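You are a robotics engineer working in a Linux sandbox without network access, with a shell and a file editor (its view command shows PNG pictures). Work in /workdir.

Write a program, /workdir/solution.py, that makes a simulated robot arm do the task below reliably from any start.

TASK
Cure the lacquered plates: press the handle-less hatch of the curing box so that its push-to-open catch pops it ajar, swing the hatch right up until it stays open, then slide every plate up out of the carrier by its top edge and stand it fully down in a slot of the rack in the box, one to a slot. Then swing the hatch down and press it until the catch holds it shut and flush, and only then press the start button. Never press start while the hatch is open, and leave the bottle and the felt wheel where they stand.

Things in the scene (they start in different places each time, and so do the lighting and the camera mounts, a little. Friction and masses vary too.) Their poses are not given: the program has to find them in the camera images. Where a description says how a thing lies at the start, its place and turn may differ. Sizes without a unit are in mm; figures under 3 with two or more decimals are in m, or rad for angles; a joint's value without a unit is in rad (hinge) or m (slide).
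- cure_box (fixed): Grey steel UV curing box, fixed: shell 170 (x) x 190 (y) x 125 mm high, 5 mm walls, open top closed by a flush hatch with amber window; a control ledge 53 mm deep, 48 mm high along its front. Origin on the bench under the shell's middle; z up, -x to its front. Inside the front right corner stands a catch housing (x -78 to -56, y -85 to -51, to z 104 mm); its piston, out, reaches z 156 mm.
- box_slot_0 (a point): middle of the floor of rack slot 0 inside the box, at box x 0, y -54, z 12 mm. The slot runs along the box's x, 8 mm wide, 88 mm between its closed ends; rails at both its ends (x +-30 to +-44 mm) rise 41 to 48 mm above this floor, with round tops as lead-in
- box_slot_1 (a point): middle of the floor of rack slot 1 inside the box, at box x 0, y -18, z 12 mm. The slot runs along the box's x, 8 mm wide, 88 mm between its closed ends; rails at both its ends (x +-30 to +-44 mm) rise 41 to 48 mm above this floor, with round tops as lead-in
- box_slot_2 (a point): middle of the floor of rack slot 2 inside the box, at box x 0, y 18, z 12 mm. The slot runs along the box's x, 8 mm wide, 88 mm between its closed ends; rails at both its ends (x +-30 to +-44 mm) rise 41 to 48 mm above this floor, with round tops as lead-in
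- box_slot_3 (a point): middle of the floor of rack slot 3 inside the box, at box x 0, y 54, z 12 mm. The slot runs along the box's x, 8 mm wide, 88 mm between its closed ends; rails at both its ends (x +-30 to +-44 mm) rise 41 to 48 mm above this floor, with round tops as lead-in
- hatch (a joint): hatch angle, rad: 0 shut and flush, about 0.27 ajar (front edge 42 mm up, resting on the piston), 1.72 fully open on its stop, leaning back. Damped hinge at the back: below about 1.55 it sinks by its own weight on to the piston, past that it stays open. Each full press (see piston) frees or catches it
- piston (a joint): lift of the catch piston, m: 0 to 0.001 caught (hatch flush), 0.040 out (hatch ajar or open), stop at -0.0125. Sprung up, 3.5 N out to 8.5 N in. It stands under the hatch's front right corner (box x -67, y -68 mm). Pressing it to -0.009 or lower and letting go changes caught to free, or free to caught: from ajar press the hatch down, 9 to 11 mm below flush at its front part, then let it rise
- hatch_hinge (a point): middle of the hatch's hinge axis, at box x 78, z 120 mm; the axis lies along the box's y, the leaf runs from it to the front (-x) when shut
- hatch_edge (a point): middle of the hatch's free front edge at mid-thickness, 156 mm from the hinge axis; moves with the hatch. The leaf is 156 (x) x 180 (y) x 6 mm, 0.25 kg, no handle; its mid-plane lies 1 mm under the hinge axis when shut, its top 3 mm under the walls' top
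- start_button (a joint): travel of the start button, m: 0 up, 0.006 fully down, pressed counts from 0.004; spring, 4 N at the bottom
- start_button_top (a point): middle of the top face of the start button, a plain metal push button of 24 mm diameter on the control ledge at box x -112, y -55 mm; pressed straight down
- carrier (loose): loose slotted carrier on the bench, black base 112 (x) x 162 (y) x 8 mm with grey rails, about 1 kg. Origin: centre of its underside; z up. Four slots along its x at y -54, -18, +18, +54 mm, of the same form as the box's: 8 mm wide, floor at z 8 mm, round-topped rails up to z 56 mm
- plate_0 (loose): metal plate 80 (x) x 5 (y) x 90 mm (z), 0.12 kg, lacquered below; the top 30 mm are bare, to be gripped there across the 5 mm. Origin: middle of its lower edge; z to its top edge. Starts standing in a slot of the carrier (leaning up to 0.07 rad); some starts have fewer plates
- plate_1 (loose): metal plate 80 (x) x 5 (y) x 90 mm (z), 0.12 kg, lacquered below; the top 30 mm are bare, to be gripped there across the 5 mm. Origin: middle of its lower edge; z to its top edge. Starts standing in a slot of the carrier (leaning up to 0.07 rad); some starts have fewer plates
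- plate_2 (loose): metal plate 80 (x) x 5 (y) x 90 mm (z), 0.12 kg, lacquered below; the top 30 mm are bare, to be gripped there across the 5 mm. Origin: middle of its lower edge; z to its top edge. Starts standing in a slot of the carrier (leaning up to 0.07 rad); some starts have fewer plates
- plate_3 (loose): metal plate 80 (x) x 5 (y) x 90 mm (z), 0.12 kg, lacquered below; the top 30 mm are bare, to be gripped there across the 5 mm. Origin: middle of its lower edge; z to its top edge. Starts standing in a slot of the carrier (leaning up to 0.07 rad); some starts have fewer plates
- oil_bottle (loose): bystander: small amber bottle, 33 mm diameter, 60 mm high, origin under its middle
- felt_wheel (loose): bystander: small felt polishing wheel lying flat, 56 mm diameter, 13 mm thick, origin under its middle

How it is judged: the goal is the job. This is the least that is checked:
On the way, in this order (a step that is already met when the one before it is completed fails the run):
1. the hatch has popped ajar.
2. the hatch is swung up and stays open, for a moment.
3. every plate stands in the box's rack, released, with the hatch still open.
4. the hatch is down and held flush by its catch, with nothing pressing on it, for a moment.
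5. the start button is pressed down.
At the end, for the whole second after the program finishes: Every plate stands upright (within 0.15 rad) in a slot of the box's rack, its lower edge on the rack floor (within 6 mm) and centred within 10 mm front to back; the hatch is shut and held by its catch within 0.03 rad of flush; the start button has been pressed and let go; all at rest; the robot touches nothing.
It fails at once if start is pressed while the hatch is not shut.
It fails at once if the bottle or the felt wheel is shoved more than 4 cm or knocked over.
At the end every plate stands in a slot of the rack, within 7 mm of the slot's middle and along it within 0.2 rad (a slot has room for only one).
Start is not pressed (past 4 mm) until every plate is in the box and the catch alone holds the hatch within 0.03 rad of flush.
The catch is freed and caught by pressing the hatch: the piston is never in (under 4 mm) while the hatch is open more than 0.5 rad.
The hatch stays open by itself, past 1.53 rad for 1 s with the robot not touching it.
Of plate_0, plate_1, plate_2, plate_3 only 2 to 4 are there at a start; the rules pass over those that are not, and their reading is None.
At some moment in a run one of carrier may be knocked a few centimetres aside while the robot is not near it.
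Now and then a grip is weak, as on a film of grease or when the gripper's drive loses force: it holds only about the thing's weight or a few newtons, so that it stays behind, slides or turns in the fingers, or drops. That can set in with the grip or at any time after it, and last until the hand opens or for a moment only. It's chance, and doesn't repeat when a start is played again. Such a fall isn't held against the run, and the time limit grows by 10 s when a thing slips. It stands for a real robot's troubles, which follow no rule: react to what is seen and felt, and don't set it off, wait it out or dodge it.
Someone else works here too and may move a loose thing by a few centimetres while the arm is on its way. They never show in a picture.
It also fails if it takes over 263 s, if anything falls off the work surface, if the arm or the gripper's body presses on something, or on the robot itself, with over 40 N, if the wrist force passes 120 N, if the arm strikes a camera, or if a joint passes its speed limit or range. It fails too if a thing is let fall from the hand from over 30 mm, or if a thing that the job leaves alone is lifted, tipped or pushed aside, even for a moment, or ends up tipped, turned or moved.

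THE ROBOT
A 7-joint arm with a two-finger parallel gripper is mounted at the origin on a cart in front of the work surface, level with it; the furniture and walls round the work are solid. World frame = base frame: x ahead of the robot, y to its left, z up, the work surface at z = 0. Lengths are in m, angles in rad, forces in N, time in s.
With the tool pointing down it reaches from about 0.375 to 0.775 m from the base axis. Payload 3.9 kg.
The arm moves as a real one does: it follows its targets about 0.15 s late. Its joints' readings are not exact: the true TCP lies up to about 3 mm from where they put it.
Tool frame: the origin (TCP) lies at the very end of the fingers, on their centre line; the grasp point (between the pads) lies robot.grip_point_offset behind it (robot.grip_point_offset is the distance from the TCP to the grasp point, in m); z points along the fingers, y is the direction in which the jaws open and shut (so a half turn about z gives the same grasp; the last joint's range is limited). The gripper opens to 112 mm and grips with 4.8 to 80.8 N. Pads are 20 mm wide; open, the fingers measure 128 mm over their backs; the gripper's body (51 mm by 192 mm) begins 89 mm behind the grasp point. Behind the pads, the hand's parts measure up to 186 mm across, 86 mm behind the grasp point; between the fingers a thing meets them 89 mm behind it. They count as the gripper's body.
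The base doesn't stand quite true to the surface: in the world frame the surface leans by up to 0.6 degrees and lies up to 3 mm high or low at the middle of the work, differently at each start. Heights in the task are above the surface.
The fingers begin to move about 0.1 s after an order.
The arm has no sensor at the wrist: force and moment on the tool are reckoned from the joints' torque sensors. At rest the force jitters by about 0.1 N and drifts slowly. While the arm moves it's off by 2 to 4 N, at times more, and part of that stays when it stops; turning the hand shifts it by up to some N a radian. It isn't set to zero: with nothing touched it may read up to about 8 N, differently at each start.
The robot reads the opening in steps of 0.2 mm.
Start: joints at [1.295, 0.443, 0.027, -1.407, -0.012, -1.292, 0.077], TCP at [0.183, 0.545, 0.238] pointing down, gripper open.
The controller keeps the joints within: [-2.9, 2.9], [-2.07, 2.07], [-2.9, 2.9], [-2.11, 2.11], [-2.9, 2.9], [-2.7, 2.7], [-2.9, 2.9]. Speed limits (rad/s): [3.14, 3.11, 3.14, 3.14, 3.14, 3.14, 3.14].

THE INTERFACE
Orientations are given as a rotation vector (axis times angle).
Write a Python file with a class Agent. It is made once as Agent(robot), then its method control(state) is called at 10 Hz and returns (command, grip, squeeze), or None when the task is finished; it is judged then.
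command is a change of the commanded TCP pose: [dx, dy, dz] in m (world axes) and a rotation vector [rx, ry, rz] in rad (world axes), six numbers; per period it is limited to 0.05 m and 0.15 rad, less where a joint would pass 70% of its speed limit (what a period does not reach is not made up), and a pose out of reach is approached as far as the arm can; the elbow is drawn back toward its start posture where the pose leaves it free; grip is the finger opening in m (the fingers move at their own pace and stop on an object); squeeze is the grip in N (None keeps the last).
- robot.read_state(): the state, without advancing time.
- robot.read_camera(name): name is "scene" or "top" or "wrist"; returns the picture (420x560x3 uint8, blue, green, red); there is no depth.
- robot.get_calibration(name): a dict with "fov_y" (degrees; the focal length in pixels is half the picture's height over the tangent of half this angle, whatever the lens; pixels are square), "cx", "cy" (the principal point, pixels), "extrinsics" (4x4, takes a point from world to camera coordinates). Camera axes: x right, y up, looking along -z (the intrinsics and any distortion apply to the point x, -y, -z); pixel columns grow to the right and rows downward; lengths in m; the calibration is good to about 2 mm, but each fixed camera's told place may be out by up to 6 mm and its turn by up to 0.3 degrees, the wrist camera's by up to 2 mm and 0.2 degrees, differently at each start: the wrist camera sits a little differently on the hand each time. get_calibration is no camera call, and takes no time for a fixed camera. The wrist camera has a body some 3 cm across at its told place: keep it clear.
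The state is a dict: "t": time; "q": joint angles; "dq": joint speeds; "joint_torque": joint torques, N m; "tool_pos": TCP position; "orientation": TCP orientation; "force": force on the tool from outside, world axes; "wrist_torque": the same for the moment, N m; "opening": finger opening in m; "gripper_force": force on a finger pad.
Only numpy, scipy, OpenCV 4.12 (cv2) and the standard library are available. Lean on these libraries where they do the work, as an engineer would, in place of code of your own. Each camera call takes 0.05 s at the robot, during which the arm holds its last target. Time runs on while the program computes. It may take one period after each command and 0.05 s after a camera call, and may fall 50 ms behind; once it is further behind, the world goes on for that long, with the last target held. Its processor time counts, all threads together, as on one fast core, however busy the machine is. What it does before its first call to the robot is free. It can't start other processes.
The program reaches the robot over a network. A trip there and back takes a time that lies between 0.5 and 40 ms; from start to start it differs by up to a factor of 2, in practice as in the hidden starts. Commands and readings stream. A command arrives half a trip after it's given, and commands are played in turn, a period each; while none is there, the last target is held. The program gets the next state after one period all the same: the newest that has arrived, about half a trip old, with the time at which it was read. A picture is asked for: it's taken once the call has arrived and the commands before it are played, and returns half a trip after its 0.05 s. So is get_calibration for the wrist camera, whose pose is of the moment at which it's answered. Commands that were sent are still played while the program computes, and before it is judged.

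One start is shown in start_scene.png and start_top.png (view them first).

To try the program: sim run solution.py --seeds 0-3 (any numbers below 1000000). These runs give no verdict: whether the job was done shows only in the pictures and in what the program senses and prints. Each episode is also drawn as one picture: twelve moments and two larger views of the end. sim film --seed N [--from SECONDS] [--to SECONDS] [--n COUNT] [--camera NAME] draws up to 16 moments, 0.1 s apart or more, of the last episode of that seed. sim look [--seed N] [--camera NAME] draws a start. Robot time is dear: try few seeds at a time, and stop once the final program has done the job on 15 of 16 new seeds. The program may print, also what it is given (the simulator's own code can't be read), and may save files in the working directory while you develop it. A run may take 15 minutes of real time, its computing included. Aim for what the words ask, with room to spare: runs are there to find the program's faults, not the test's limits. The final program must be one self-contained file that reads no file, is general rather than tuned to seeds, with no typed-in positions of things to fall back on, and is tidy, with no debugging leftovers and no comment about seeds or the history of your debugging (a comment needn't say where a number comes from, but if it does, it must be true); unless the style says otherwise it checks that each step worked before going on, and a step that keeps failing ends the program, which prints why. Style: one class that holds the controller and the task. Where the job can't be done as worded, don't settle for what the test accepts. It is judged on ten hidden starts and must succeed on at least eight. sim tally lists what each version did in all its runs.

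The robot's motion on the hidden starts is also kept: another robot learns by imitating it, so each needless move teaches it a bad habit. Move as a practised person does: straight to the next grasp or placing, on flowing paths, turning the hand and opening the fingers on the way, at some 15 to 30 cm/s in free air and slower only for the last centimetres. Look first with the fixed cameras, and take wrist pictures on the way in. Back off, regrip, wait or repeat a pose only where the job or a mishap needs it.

View /workdir/start_scene.png

View /workdir/start_top.png

```bash
cd /workdir; ls -la; sim --help; sim run --help; sim look --help; sim film --help; nproc; python3 -V
```

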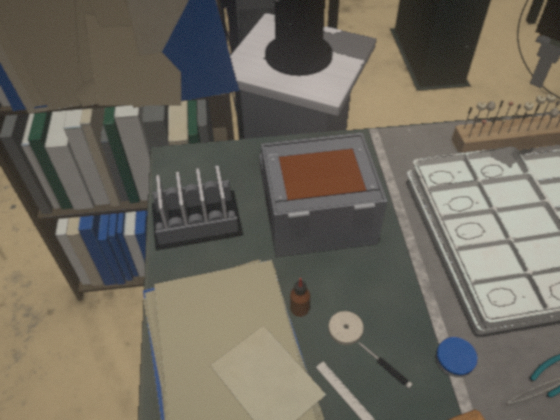

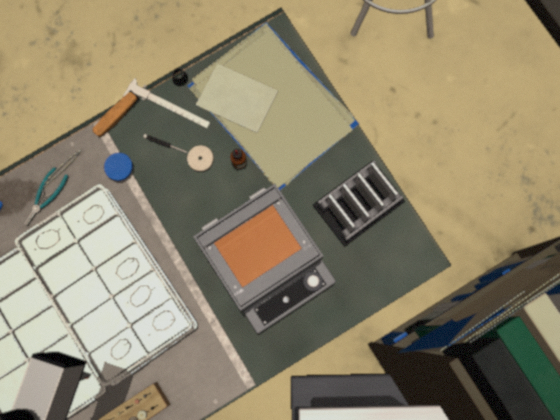

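```text
total 720
drwxr-xr-x  3 agent agent   4096 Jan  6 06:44 .
drwxr-xr-x 23 root  root    4096 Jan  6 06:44 ..
drwxr-xr-x  2 agent agent   4096 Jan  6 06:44 pics
-rw-r--r--  1 agent agent 344530 Jan  1  1970 start_scene.png
-rw-r--r--  1 agent agent 375416 Jan  1  1970 start_top.png
usage: sim [-h] {run,look,film,tally} ...

positional arguments:
  {run,look,film,tally}

options:
  -h, --help            show this help message and exit
usage: sim run [-h] [--seeds SEEDS] [--film] program

positional arguments:
  program

options:
  -h, --help     show this help message and exit
  --seeds SEEDS
  --film
usage: sim look [-h] [--seed SEED] [--camera CAMERA]

options:
  -h, --help       show this help message and exit
  --seed SEED
  --camera CAMERA
usage: sim film [-h] [--seed SEED] [--from START] [--to STOP] [--n N]
                [--camera CAMERA]

options:
  -h, --help       show this help message and exit
  --seed SEED
  --from START
  --to STOP
  --n N
  --camera CAMERA
4
Python 3.13.15
```

```bash
cd /workdir; for s in 0 1 2 3 4 5; do sim look --seed $s; done; sim look --seed 0 --camera wrist; ls -la pics; sim tally
```

```text
picture: /workdir/pics/look_1.png
picture: /workdir/pics/look_2.png
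picture: /workdir/pics/look_3.png
picture: /workdir/pics/look_4.png
picture: /workdir/pics/look_5.png
picture: /workdir/pics/look_6.png
picture: /workdir/pics/look_7.png
total 2332
drwxr-xr-x 2 agent agent   4096 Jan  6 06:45 .
drwxr-xr-x 3 agent agent   4096 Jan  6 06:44 ..
-rw-r--r-- 1 agent agent 345860 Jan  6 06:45 look_1.png
-rw-r--r-- 1 agent agent 351240 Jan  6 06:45 look_2.png
-rw-r--r-- 1 agent agent 352068 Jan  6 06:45 look_3.png
-rw-r--r-- 1 agent agent 356330 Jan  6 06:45 look_4.png
-rw-r--r-- 1 agent agent 351054 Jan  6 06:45 look_5.png
-rw-r--r-- 1 agent agent 360001 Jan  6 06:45 look_6.png
-rw-r--r-- 1 agent agent 255353 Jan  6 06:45 look_7.png
no runs yet
```

```bash
cd /workdir; mkdir -p dev data; cat > dev/grab.py <<'E'
import numpy as np, cv2, pickle, os, time
class Agent:
    def __init__(s, robot):
        s.r=robot
        d={}
        for n in ("scene","top","wrist"):
            d[n]=(robot.read_camera(n), robot.get_calibration(n))
        d['state']=robot.read_state()
        print(d['state'], robot.grip_point_offset, [x for x in dir(robot) if x[0]!='_'])
        for n in ("scene","top","wrist"): print(n,d[n][1])
        k=len(os.listdir('/workdir/data'))
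        pickle.dump(d,open('/workdir/data/start_%03d.pkl'%k,'wb'))
    def control(s,st): return None
E
sim run dev/grab.py --seeds 0-1; ls data
python3 -c "
import cv2,numpy as np
I=[cv2.imread(f'pics/look_{i}.png') for i in range(1,8)]
print([i.shape for i in I])
cv2.imwrite('m.png',np.vstack([np.hstack(I[:3]),np.hstack(I[3:6])]))"
```

View /workdir/m.png

View /workdir/pics/look_7.png

```text
seed 0: ran (1.49 s)
  peaks (forces smoothed over 0.04 s; joint_speed as a share of its limit): {'wrist_N': 0.02, 'joint_speed': 0.0}
  printed:
    {'t': 0.1917, 'q': array([ 1.29490483,  0.44352399,  0.02748476, -1.40803297, -0.01210175,
           -1.2916021 ,  0.07700355]), 'dq': array([ 0.00040402,  0.00056076,  0.00094414,  0.00056323, -0.00163687,
            0.00025095,  0.00127915]), 'joint_torque': array([  0.7204502 , -44.9336633 ,  -1.13407655,  13.24642488,
            -0.33319229,  -0.76537188,  -0.11707015]), 'tool_pos': array([0.18331547, 0.54460604, 0.23782847]), 'orientation': array([ 2.55068353e+00,  1.83268651e+00, -1.84814683e-03]), 'force': array([ 1.91508627,  2.18222028, -3.56072975]), 'wrist_torque': array([ 0.27678157, -0.46197588, -0.13908749]), 'gripper_force': 0.0, 'opening': 0.11205200000000001} 0.0115 ['IKError', 'get_calibration', 'grip_point_offset', 'read_camera', 'read_state']
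    scene {'fov_y': 41.95410067696668, 'cx': 281.1446886173305, 'cy': 209.4377221411479, 'extrinsics': array([[-0.37129193,  0.92849641, -0.00605965,  0.03469637],
           [-0.71213234, -0.2805712 ,  0.6435428 ,  0.35744781],
           [ 0.59582701,  0.24325752,  0.76538614, -1.36599155],
           [ 0.        ,  0.        ,  0.        ,  1.        ]])}
    top {'fov_y': 34.56289837518231, 'cx': 272.9002801791833, 'cy': 207.8463836222633, 'extrinsics': array([[ 0.00260016, -0.99999127, -0.00327046,  0.19934674],
           [ 0.98505765,  0.0019981 ,  0.17221333, -0.56503167],
           [-0.1722053 , -0.00366937,  0.98505425, -1.31592093],
           [ 0.        ,  0.        ,  0.        ,  1.        ]])}
    wrist {'fov_y': 61.9730490274393, 'cx': 276.22917584180334, 'cy': 210.46895064035098, 'extrinsics': array([[ 9.47953152e-01, -3.18408278e-01,  9.94829307e-04,
             1.39414933e-02],
           [ 3.07477548e-01,  9.14589991e-01, -2.62645588e-01,
            -5.19190794e-01],
           [ 8.27186684e-02,  2.49281601e-01,  9.64891862e-01,
            -5.85897414e-01],
           [ 0.00000000e+00,  0.00000000e+00,  0.00000000e+00,
             1.00000000e+00]])}
seed 1: ran (1.49 s)
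  peaks (forces smoothed over 0.04 s; joint_speed as a share of its limit): {'wrist_N': 0.02, 'joint_speed': 0.0}
  printed:
    {'t': 0.1917, 'q': array([ 1.29490881,  0.44352016,  0.02749137, -1.40802388, -0.01210074,
           -1.29159456,  0.07699942]), 'dq': array([-0.00022771, -0.00082672, -0.00011056,  0.00081492,  0.0001821 ,
           -0.00074973, -0.00031919]), 'joint_torque': array([  0.42421176, -42.6130422 ,  -0.89108517,  14.2978915 ,
            -0.75695425,   0.55076555,  -0.15051752]), 'tool_pos': array([0.1833115 , 0.54461513, 0.2378337 ]), 'orientation': array([ 2.55068402e+00,  1.83271332e+00, -1.82718678e-03]), 'force': array([-0.08646594, -3.12695456, -0.96435502]), 'wrist_torque': array([-0.14539951,  0.05205418, -0.14336435]), 'gripper_force': 0.0, 'opening': 0.11205200000000001} 0.0115 ['IKError', 'get_calibration', 'grip_point_offset', 'read_camera', 'read_state']
    scene {'fov_y': 41.95410067696668, 'cx': 281.1446886173305, 'cy': 209.4377221411479, 'extrinsics': array([[-0.39365652,  0.91924747,  0.00431777,  0.04162143],
           [-0.71667937, -0.3098439 ,  0.62479392,  0.41666633],
           [ 0.57567806,  0.24285975,  0.78077776, -1.37069943],
           [ 0.        ,  0.        ,  0.        ,  1.        ]])}
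    top {'fov_y': 34.56289837518231, 'cx': 272.9002801791833, 'cy': 207.8463836222633, 'extrinsics': array([[-0.01907534, -0.99980758,  0.00457582,  0.19357854],
           [ 0.98997647, -0.01824681,  0.14004871, -0.52800821],
           [-0.13993827,  0.00720143,  0.99013404, -1.32859266],
           [ 0.        ,  0.        ,  0.        ,  1.        ]])}
    wrist {'fov_y': 61.9730490274393, 'cx': 276.22917584180334, 'cy': 210.46895064035098, 'extrinsics': array([[ 9.47956792e-01, -3.18397454e-01,  9.90823279e-04,
             1.39428950e-02],
           [ 3.07466014e-01,  9.14593557e-01, -2.62646676e-01,
            -5.19188252e-01],
           [ 8.27198324e-02,  2.49282345e-01,  9.64891570e-01,
            -5.85897359e-01],
           [ 0.00000000e+00,  0.00000000e+00,  0.00000000e+00,
             1.00000000e+00]])}
2 run
start_000.pkl
start_001.pkl
[(420, 560, 3), (420, 560, 3), (420, 560, 3), (420, 560, 3), (420, 560, 3), (420, 560, 3), (420, 560, 3)]
```

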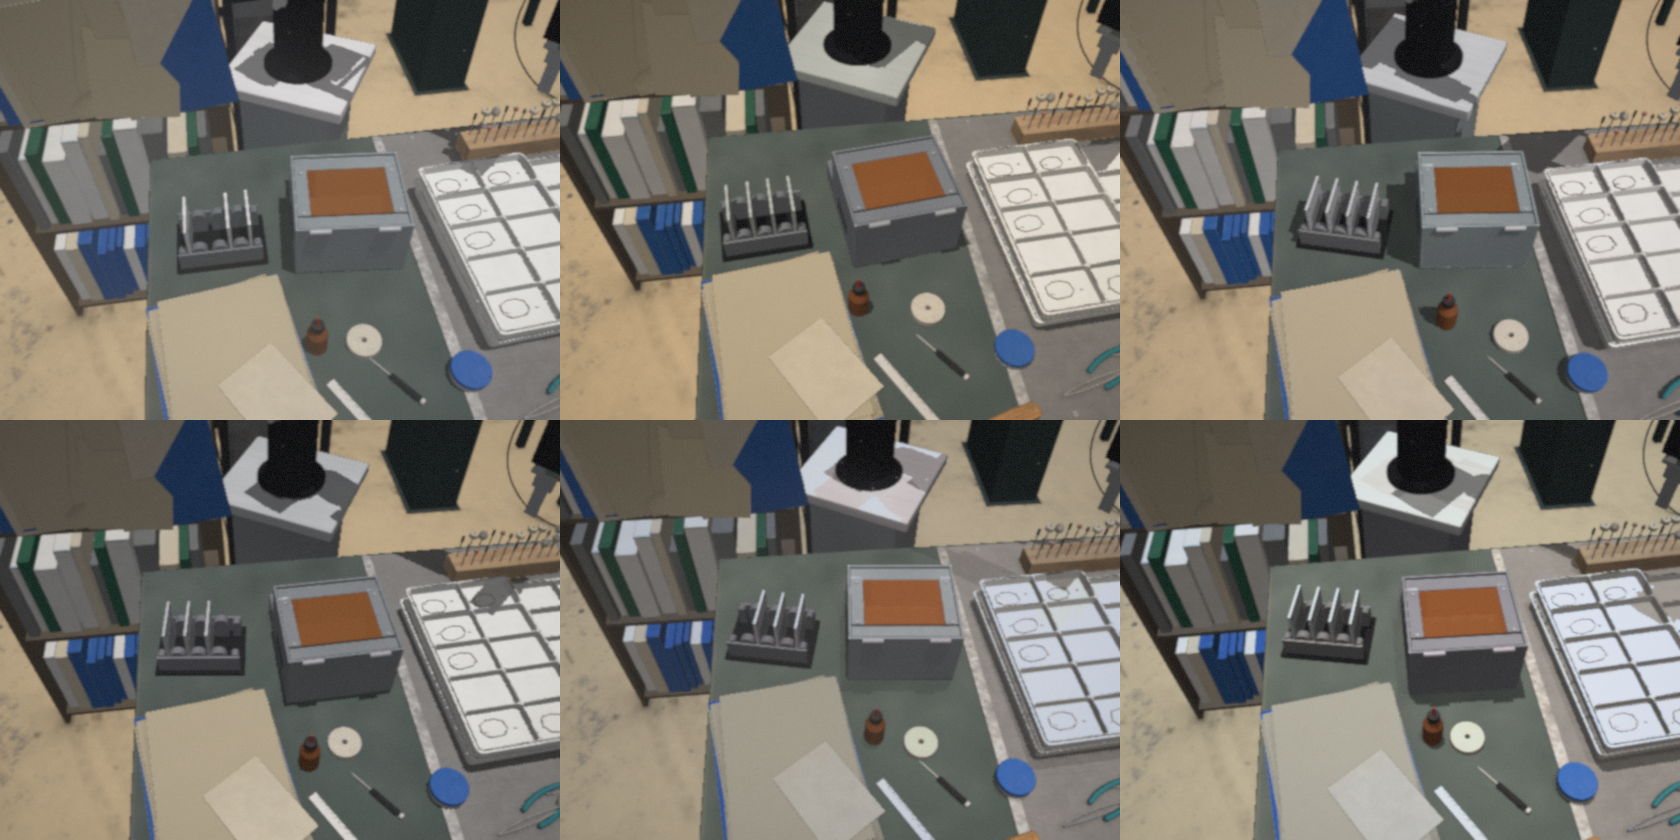

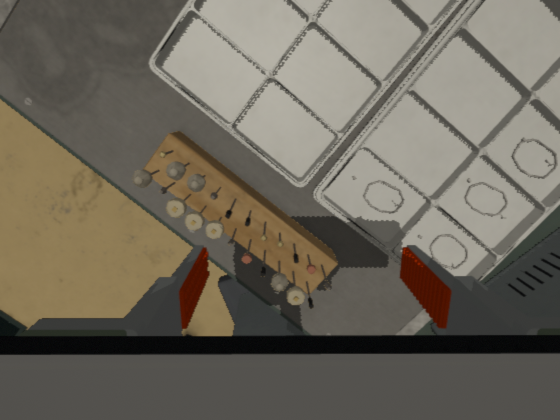

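```bash
cd /workdir; sed -i '/print/d' dev/grab.py; sim run dev/grab.py --seeds 2-11 | grep -c ran; cat > dev/c.py <<'E'
import pickle,numpy as np,cv2
from scipy.spatial.transform import Rotation as R
np.set_printoptions(precision=4,suppress=True,linewidth=150)
def load(i): return pickle.load(open('/workdir/data/start_%03d.pkl'%i,'rb'))
def T(p,rv):
    M=np.eye(4);M[:3,:3]=R.from_rotvec(rv).as_matrix();M[:3,3]=p;return M
def foc(c): return 210/np.tan(np.radians(c['fov_y'])/2)
def back(c,u,v,z):
    W=np.linalg.inv(c['extrinsics']);f=foc(c)
    d=W[:3,:3]@np.array([(u-c['cx'])/f,-(v-c['cy'])/f,-1]);return W[:3,3]+d*(z-W[2,3])/d[2]
def proj(c,P):
    E=c['extrinsics'];p=np.asarray(P)@E[:3,:3].T+E[:3,3];f=foc(c)
    return np.stack([c['cx']+f*p[...,0]/-p[...,2],c['cy']-f*p[...,1]/-p[...,2]],-1)
E
cd dev; python3 -c "
from c import *
for i in range(3):
  d=load(i);s=d['state']
  print(np.linalg.inv(T(s['tool_pos'],s['orientation']))@np.linalg.inv(d['wrist'][1]['extrinsics']))
  for n in ('scene','top'):print(np.linalg.inv(d[n][1]['extrinsics'])[:3,3])
print(T(s['tool_pos'],s['orientation']))
I=[cv2.resize(load(i)['top'][0][120:360,170:450],None,fx=1.7,fy=1.7,interpolation=cv2.INTER_CUBIC) for i in range(12)]
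cv2.imwrite('../m.png',np.vstack([np.hstack(I[k:k+4]) for k in (0,4,8)]))
d=load(0)
cv2.imwrite('../m2.png',np.hstack([cv2.resize(d['top'][0][130:350,180:420],None,fx=4,fy=4,interpolation=cv2.INTER_CUBIC),cv2.resize(d['scene'][0][100:320,160:430],None,fx=4,fy=4,interpolation=cv2.INTER_CUBIC)]))
"
```

View /workdir/m.png

View /workdir/m2.png

```text
10
[[ 0.0007  0.9653  0.2613  0.0799]
 [ 1.     -0.0004 -0.0012 -0.0148]
 [-0.0011  0.2613 -0.9653 -0.1912]
 [ 0.      0.      0.      1.    ]]
[1.1041 0.4237 0.8097]
[0.3405 0.1935 1.3885]
[[ 0.0007  0.9653  0.2613  0.0799]
 [ 1.     -0.0004 -0.0012 -0.0148]
 [-0.0011  0.2613 -0.9653 -0.1912]
 [ 0.      0.      0.      1.    ]]
[1.0813 0.4004 0.8157]
[0.3295 0.1956 1.3942]
[[ 0.0007  0.9653  0.2613  0.0799]
 [ 1.     -0.0004 -0.0012 -0.0148]
 [-0.0011  0.2613 -0.9653 -0.1912]
 [ 0.      0.      0.      1.    ]]
[1.0779 0.4139 0.8284]
[0.3165 0.1807 1.4062]
[[ 0.3191  0.9477 -0.0005  0.1833]
 [ 0.9477 -0.3191 -0.0013  0.5446]
 [-0.0014 -0.0001 -1.      0.2378]
 [ 0.      0.      0.      1.    ]]
```

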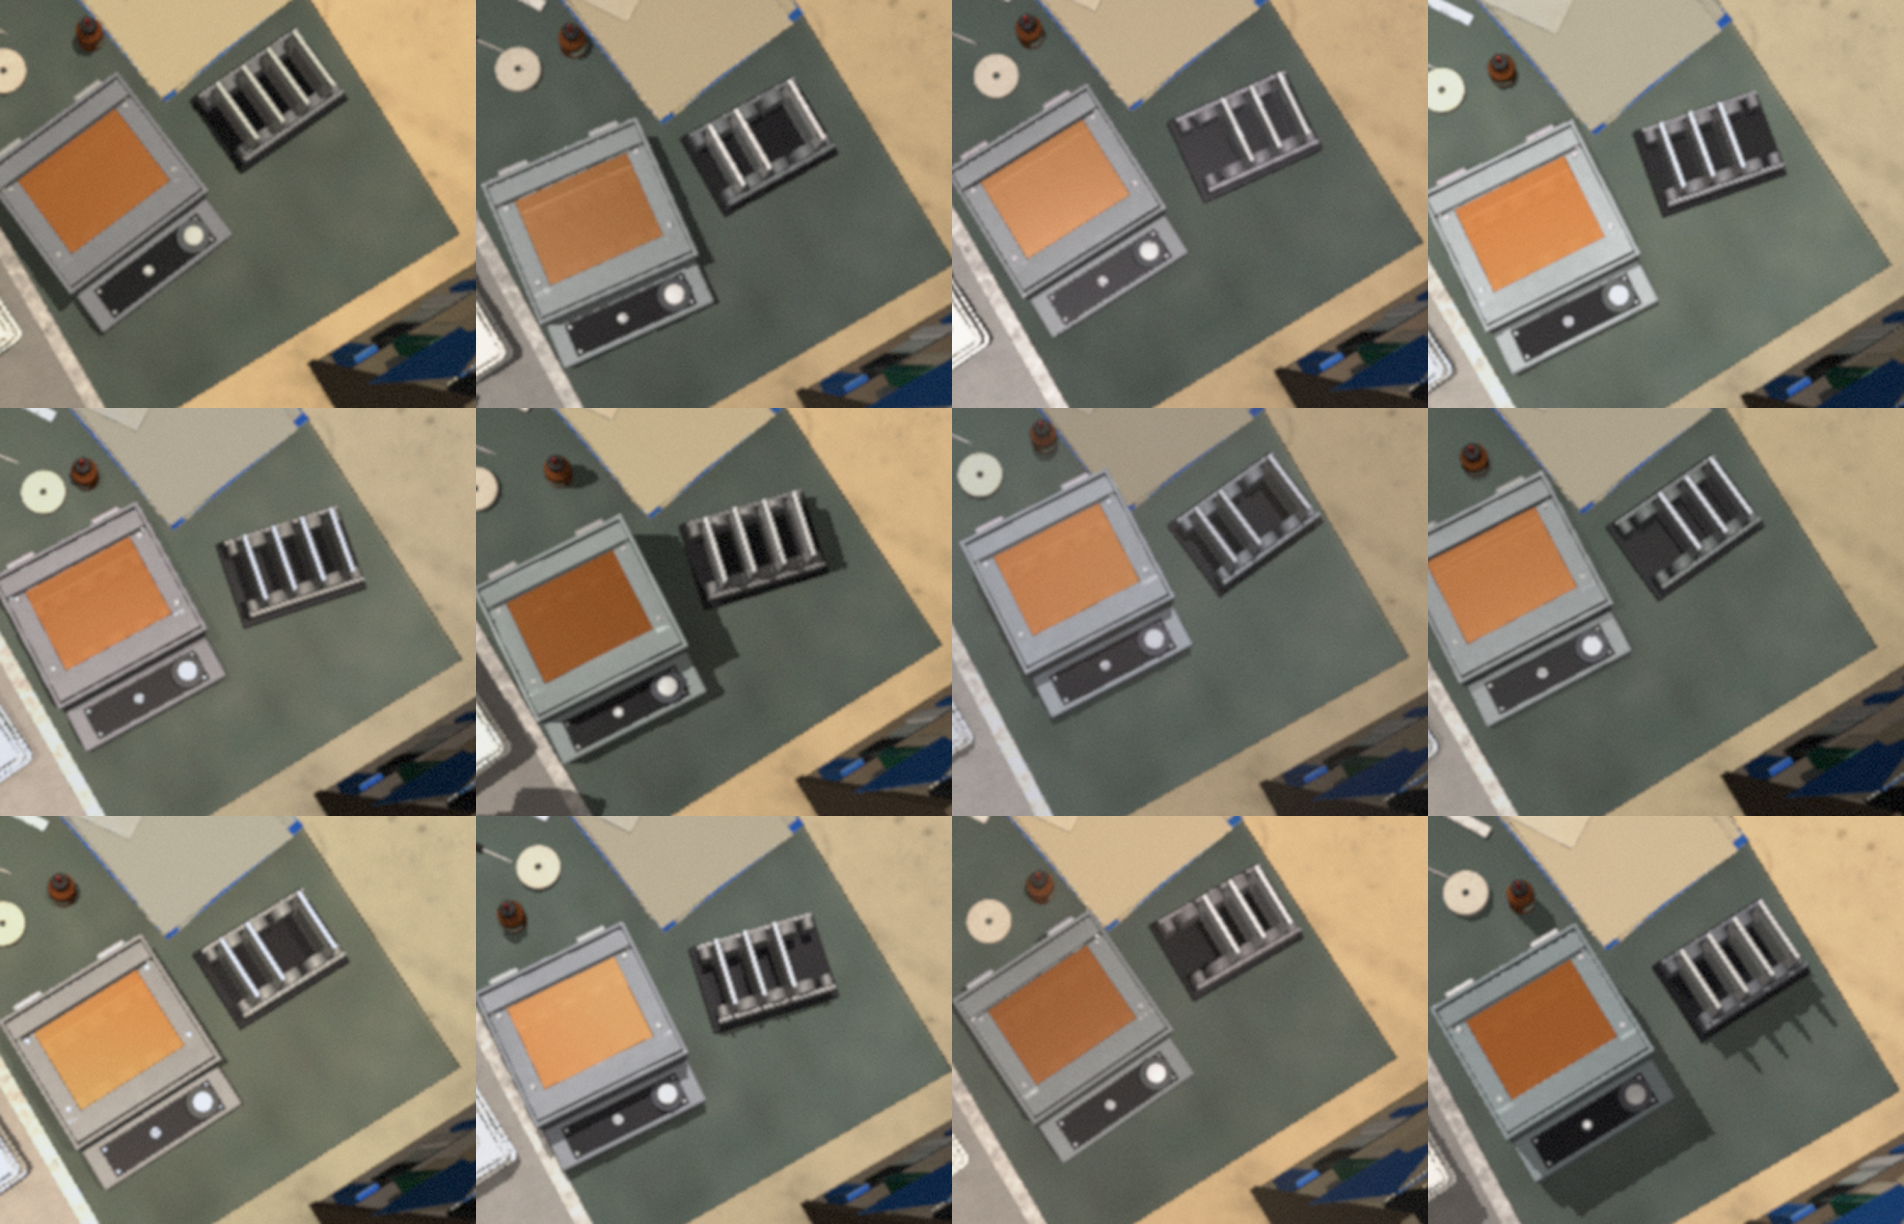

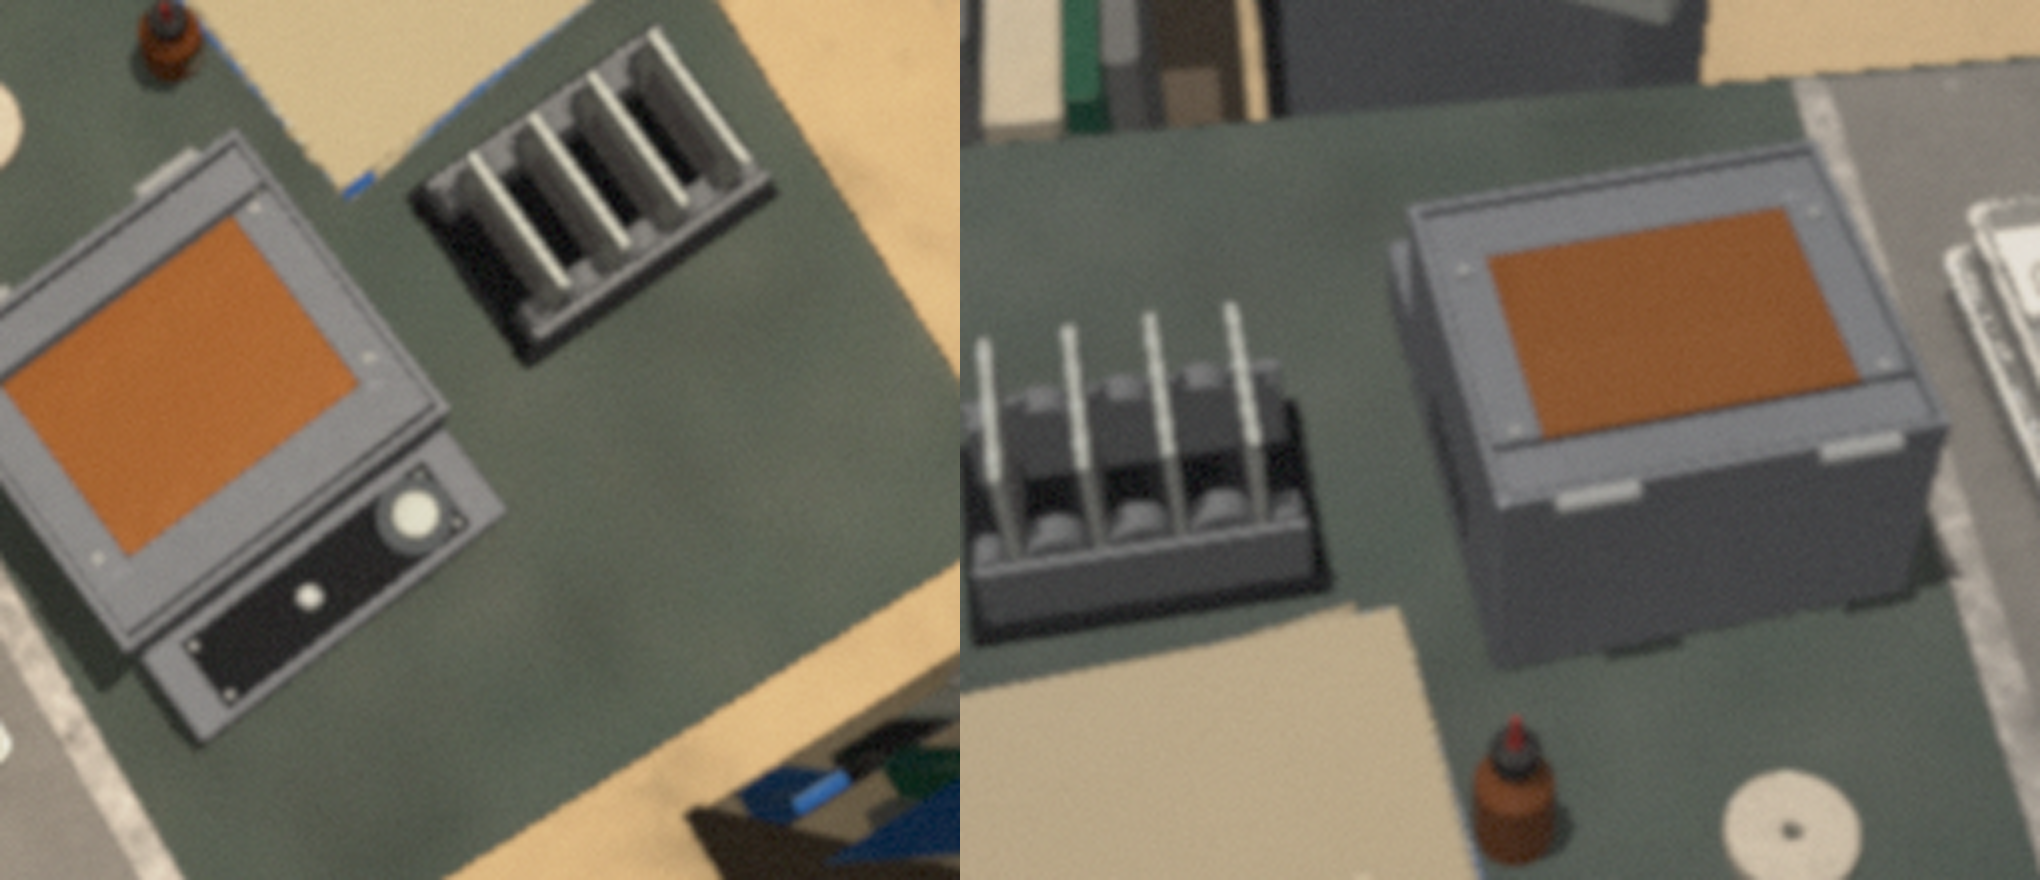

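```bash
cd /workdir/dev; cat > a.py <<'E'
from c import *
for i in range(12):
  d=load(i)
  out=[]
  for n in ('top','scene'):
    im,c=d[n];h=cv2.cvtColor(cv2.GaussianBlur(im,(3,3),0),cv2.COLOR_BGR2HSV)
    m=cv2.inRange(h,(6,110,60),(18,255,255))
    cs,_=cv2.findContours(m,0,1)
    best=max(cs,key=cv2.contourArea)
    P=np.array([back(c,*p,0.122)[:2] for p in best[:,0]],np.float32)
    (x,y),(w,hh),a=cv2.minAreaRect(P*1000)
    out+=[x,y,w,hh,a]
    out+=list(np.median(h[cv2.drawContours(np.zeros_like(m),[best],0,1,-1)>0],0))
  print(i,np.round(out,1), d['top'][1]['extrinsics'][0,3].round(4))
d=load(0);c=d['top'][1]
for u,v in [(235,130),(447,408),(130,648),(232,216),(358,383),(130,555),(2,385)]: print(back(c,180+(u+.5)/4-.5,130+(v+.5)/4-.5,.124))
print(back(c,180+(413+.5)/4-.5,130+(513+.5)/4-.5,.055))
for u,v in [(472,155),(565,287),(655,30),(748,162)]: print(back(c,180+(u+.5)/4-.5,130+(v+.5)/4-.5,.098))
E
python3 a.py
```

```text
0 [487.4 276.2 101.8 134.7  36.   13.  178.  168.  500.1 270.3 101.4 132.8  36.2  13.  165.  136. ] 0.1936
1 [474.9 270.5 100.5 133.7  24.   13.  148.  170.  460.6 271.1 100.6 133.8  24.5  12.  144.  135. ] 0.1993
2 [489.6 270.9 100.5 132.9  31.3  13.  135.  202.  496.5 276.2  99.4 131.6  31.3  13.  161.  129. ] 0.1954
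3 [476.8 264.6  99.4 133.7  24.8  13.  160.  217.  474.8 259.7 100.2 133.7  25.3  11.  157.  145. ] 0.1967
4 [491.9 273.9 101.4 133.9  27.5  12.  161.  196.  496.3 271.9 101.2 133.8  28.1  12.  167.  147. ] 0.196
5 [471.8 272.2 100.9 134.5  25.2  13.  184.  144.  471.3 277.   98.7 132.   25.7  13.  165.  128. ] 0.2052
6 [516.5 248.2 100.2 133.   28.5  13.  143.  193.  517.2 249.4 101.4 133.3  28.7  11.  154.  148. ] 0.1663
7 [512.5 280.2 101.9 134.2  26.9  13.  154.  188.  507.9 282.7 100.6 133.2  27.1  12.  158.  150. ] 0.1721
8 [463.5 256.2 102.3 134.8  30.5  15.  149.  217.  472.1 258.9 101.8 133.2  30.6  11.  160.  164. ] 0.1927
9 [479.  285.7 100.6 133.3  26.8  15.  137.  221.  471.7 287.3  99.4 132.9  26.1  13.  165.  152. ] 0.1997
10 [483.2 244.8 100.7 134.2  32.6  12.  161.  160.  482.1 248.2 101.1 133.2  32.8  12.  149.  132. ] 0.1829
11 [478.  259.7 100.4 133.9  31.7  12.  184.  155.  485.3 259.5 101.  132.5  31.6  12.  166.  108. ] 0.1853
[0.6086 0.2485 0.124 ]
[0.4734 0.1504 0.124 ]
[0.3641 0.3002 0.124 ]
[0.5669 0.2504 0.124 ]
[0.486 0.192 0.124]
[0.4072 0.2999 0.124 ]
[0.4881 0.3597 0.124 ]
[0.4288 0.166  0.055 ]
[0.5996 0.1345 0.098 ]
[0.5338 0.0911 0.098 ]
[0.6604 0.0432 0.098 ]
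[0.5937 0.0002 0.098 ]
```

```bash
cd /workdir; cat > dev/ex1.py <<'E'
import numpy as np, cv2, pickle
from scipy.spatial.transform import Rotation as R, Slerp
def foc(c): return 210/np.tan(np.radians(c['fov_y'])/2)
def back(c,u,v,z):
    W=np.linalg.inv(c['extrinsics']);f=foc(c)
    d=W[:3,:3]@np.array([(u-c['cx'])/f,-(v-c['cy'])/f,-1]);return W[:3,3]+d*(z-W[2,3])/d[2]
def win(im,c):
    h=cv2.cvtColor(cv2.GaussianBlur(im,(3,3),0),cv2.COLOR_BGR2HSV)
    m=cv2.inRange(h,(8,110,60),(18,255,255))
    cs,_=cv2.findContours(m,0,1)
    best=max(cs,key=cv2.contourArea)
    P=np.array([back(c,*p,0.122)[:2] for p in best[:,0]],np.float32)
    (x,y),(w,hh),a=cv2.minAreaRect(P*1000)
    print(x,y,w,hh,a)
    return np.array([x/1000,y/1000,0]),np.radians(a)
class Agent:
    def __init__(s,robot):
        s.r=robot;s.log=[];s.pics=[];s.st=robot.read_state()
        s.p=s.st['tool_pos'].copy();s.R=R.from_rotvec(s.st['orientation']);s.g=0.112;s.sq=40
        s.gen=s.task();s.tag=''
    def control(s,st):
        s.st=st
        try: c=next(s.gen)
        except StopIteration:
            pickle.dump((s.log,s.pics),open('/workdir/data/ex1.pkl','wb'));return None
        s.log.append(dict(st,cp=s.p.copy(),cr=s.R.as_rotvec(),tag=s.tag))
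        return c,s.g,s.sq
    def pic(s,n,tag,cal=True):
        t0=s.r.read_state()['t'];im=s.r.read_camera(n);st=s.r.read_state();c=s.r.get_calibration(n) if cal else None
        s.pics.append(dict(n=n,tag=tag,im=im,c=c,st=st,t0=t0,t2=s.r.read_state()['t']));return im,c
    def step(s,p,r):
        c=np.r_[p-s.p,(r*s.R.inv()).as_rotvec()];s.p=p;s.R=r;yield c
    def wait(s,n):
        for i in range(n): yield np.zeros(6)
    def go(s,p,r,T,cb=None):
        n=int(T*10);p0=s.p;sl=Slerp([0,1],R.concatenate([s.R,r]))
        for i in range(1,n+1):
            u=i/n;u=u*u*(3-2*u)
            yield from s.step(p0+(p-p0)*u,sl(u))
            if cb: cb(i)
    def B(s,x,y,z): return s.o+R.from_euler('z',s.yaw).apply([x/1e3,y/1e3,z/1e3])
    def O(s,lean=0,side=0): return R.from_euler('ZXY',[s.yaw,-side,-lean])*R.from_euler('x',np.pi)
    def task(s):
        s.o,s.yaw=win(*s.pic('top','start'));s.pic('scene','start');s.pic('wrist','start')
        s.g=0;s.tag='approach'
        yield from s.go(s.B(-62,30,190),s.O(),2.5,lambda i: i in(16,19,22) and s.pic('wrist','mov',False))
        yield from s.wait(6)
        s.o,s.yaw=win(*s.pic('wrist','above'));s.pic('scene','above');s.pic('top','above')
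        s.tag='down'
        yield from s.go(s.B(-62,30,132),s.O(),.8)
        yield from s.wait(4);s.pic('wrist','near');f0=s.st['force'];s.tag='press'
        for z in np.arange(131,108,-1.):
            yield from s.step(s.B(-62,30,z),s.O())
            if s.st['force'][2]-f0[2]>18:break
        yield from s.wait(3);s.pic('wrist','pressed');s.tag='up'
        yield from s.go(s.B(-62,30,190),s.O(),1)
        yield from s.wait(5)
        for n in('wrist','scene','top'):s.pic(n,'ajar')
        s.tag='side'
        yield from s.go(s.B(-58,115,175),s.O(0,.95),1.6)
        yield from s.go(s.B(-58,112,139),s.O(0,.95),.6)
        yield from s.wait(4)
        for n in('wrist','scene','top'):s.pic(n,'side')
        s.tag='in'
        yield from s.go(s.B(-58,82,139),s.O(0,.95),.8)
        yield from s.wait(3)
        for n in('wrist','scene','top'):s.pic(n,'in')
        s.tag='arc'
        for a in np.linspace(.14,1.58,26):
            yield from s.step(s.B(78-137*np.cos(a),max(82-(a-.14)*40,75),120+(137-(a-.14)*12)*np.sin(a)),s.O(0,.95))
        yield from s.wait(5)
        for n in('wrist','scene','top'):s.pic(n,'arc')
        s.tag='away';s.g=.022
        yield from s.go(s.B(0,60,260),s.O(0.2,.4),1)
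        yield from s.go(s.B(0,0,230),s.O(0.2,0),1)
        yield from s.wait(5)
        for n in('wrist','scene','top'):s.pic(n,'open')
        yield from s.go(s.B(0,0,150),s.O(0.2,0),1)
        yield from s.wait(5)
        for n in('wrist','scene'):s.pic(n,'open2')
        yield from s.go(s.B(0,-120,200),s.O(0.2,0),1)
        yield from s.go(s.B(0,-235,150),s.O(0.2,0),1)
        yield from s.wait(5)
        for n in('wrist','scene','top'):s.pic(n,'carrier')
E
sim run dev/ex1.py --seeds 1
```

```text
seed 1: ran (25.05 s)
  peaks (forces smoothed over 0.04 s; joint_speed as a share of its limit): {'wrist_N': 17.6, 'joint_speed': 0.32}
  printed:
    487.3734130859375 276.19378662109375 101.64802551269531 134.70802307128906 35.98277282714844
    488.5282287597656 269.60015869140625 103.20586395263672 136.96405029296875 36.63287353515625
seed 1 drawn, picture: /workdir/pics/film_13_1.png
1 run
```

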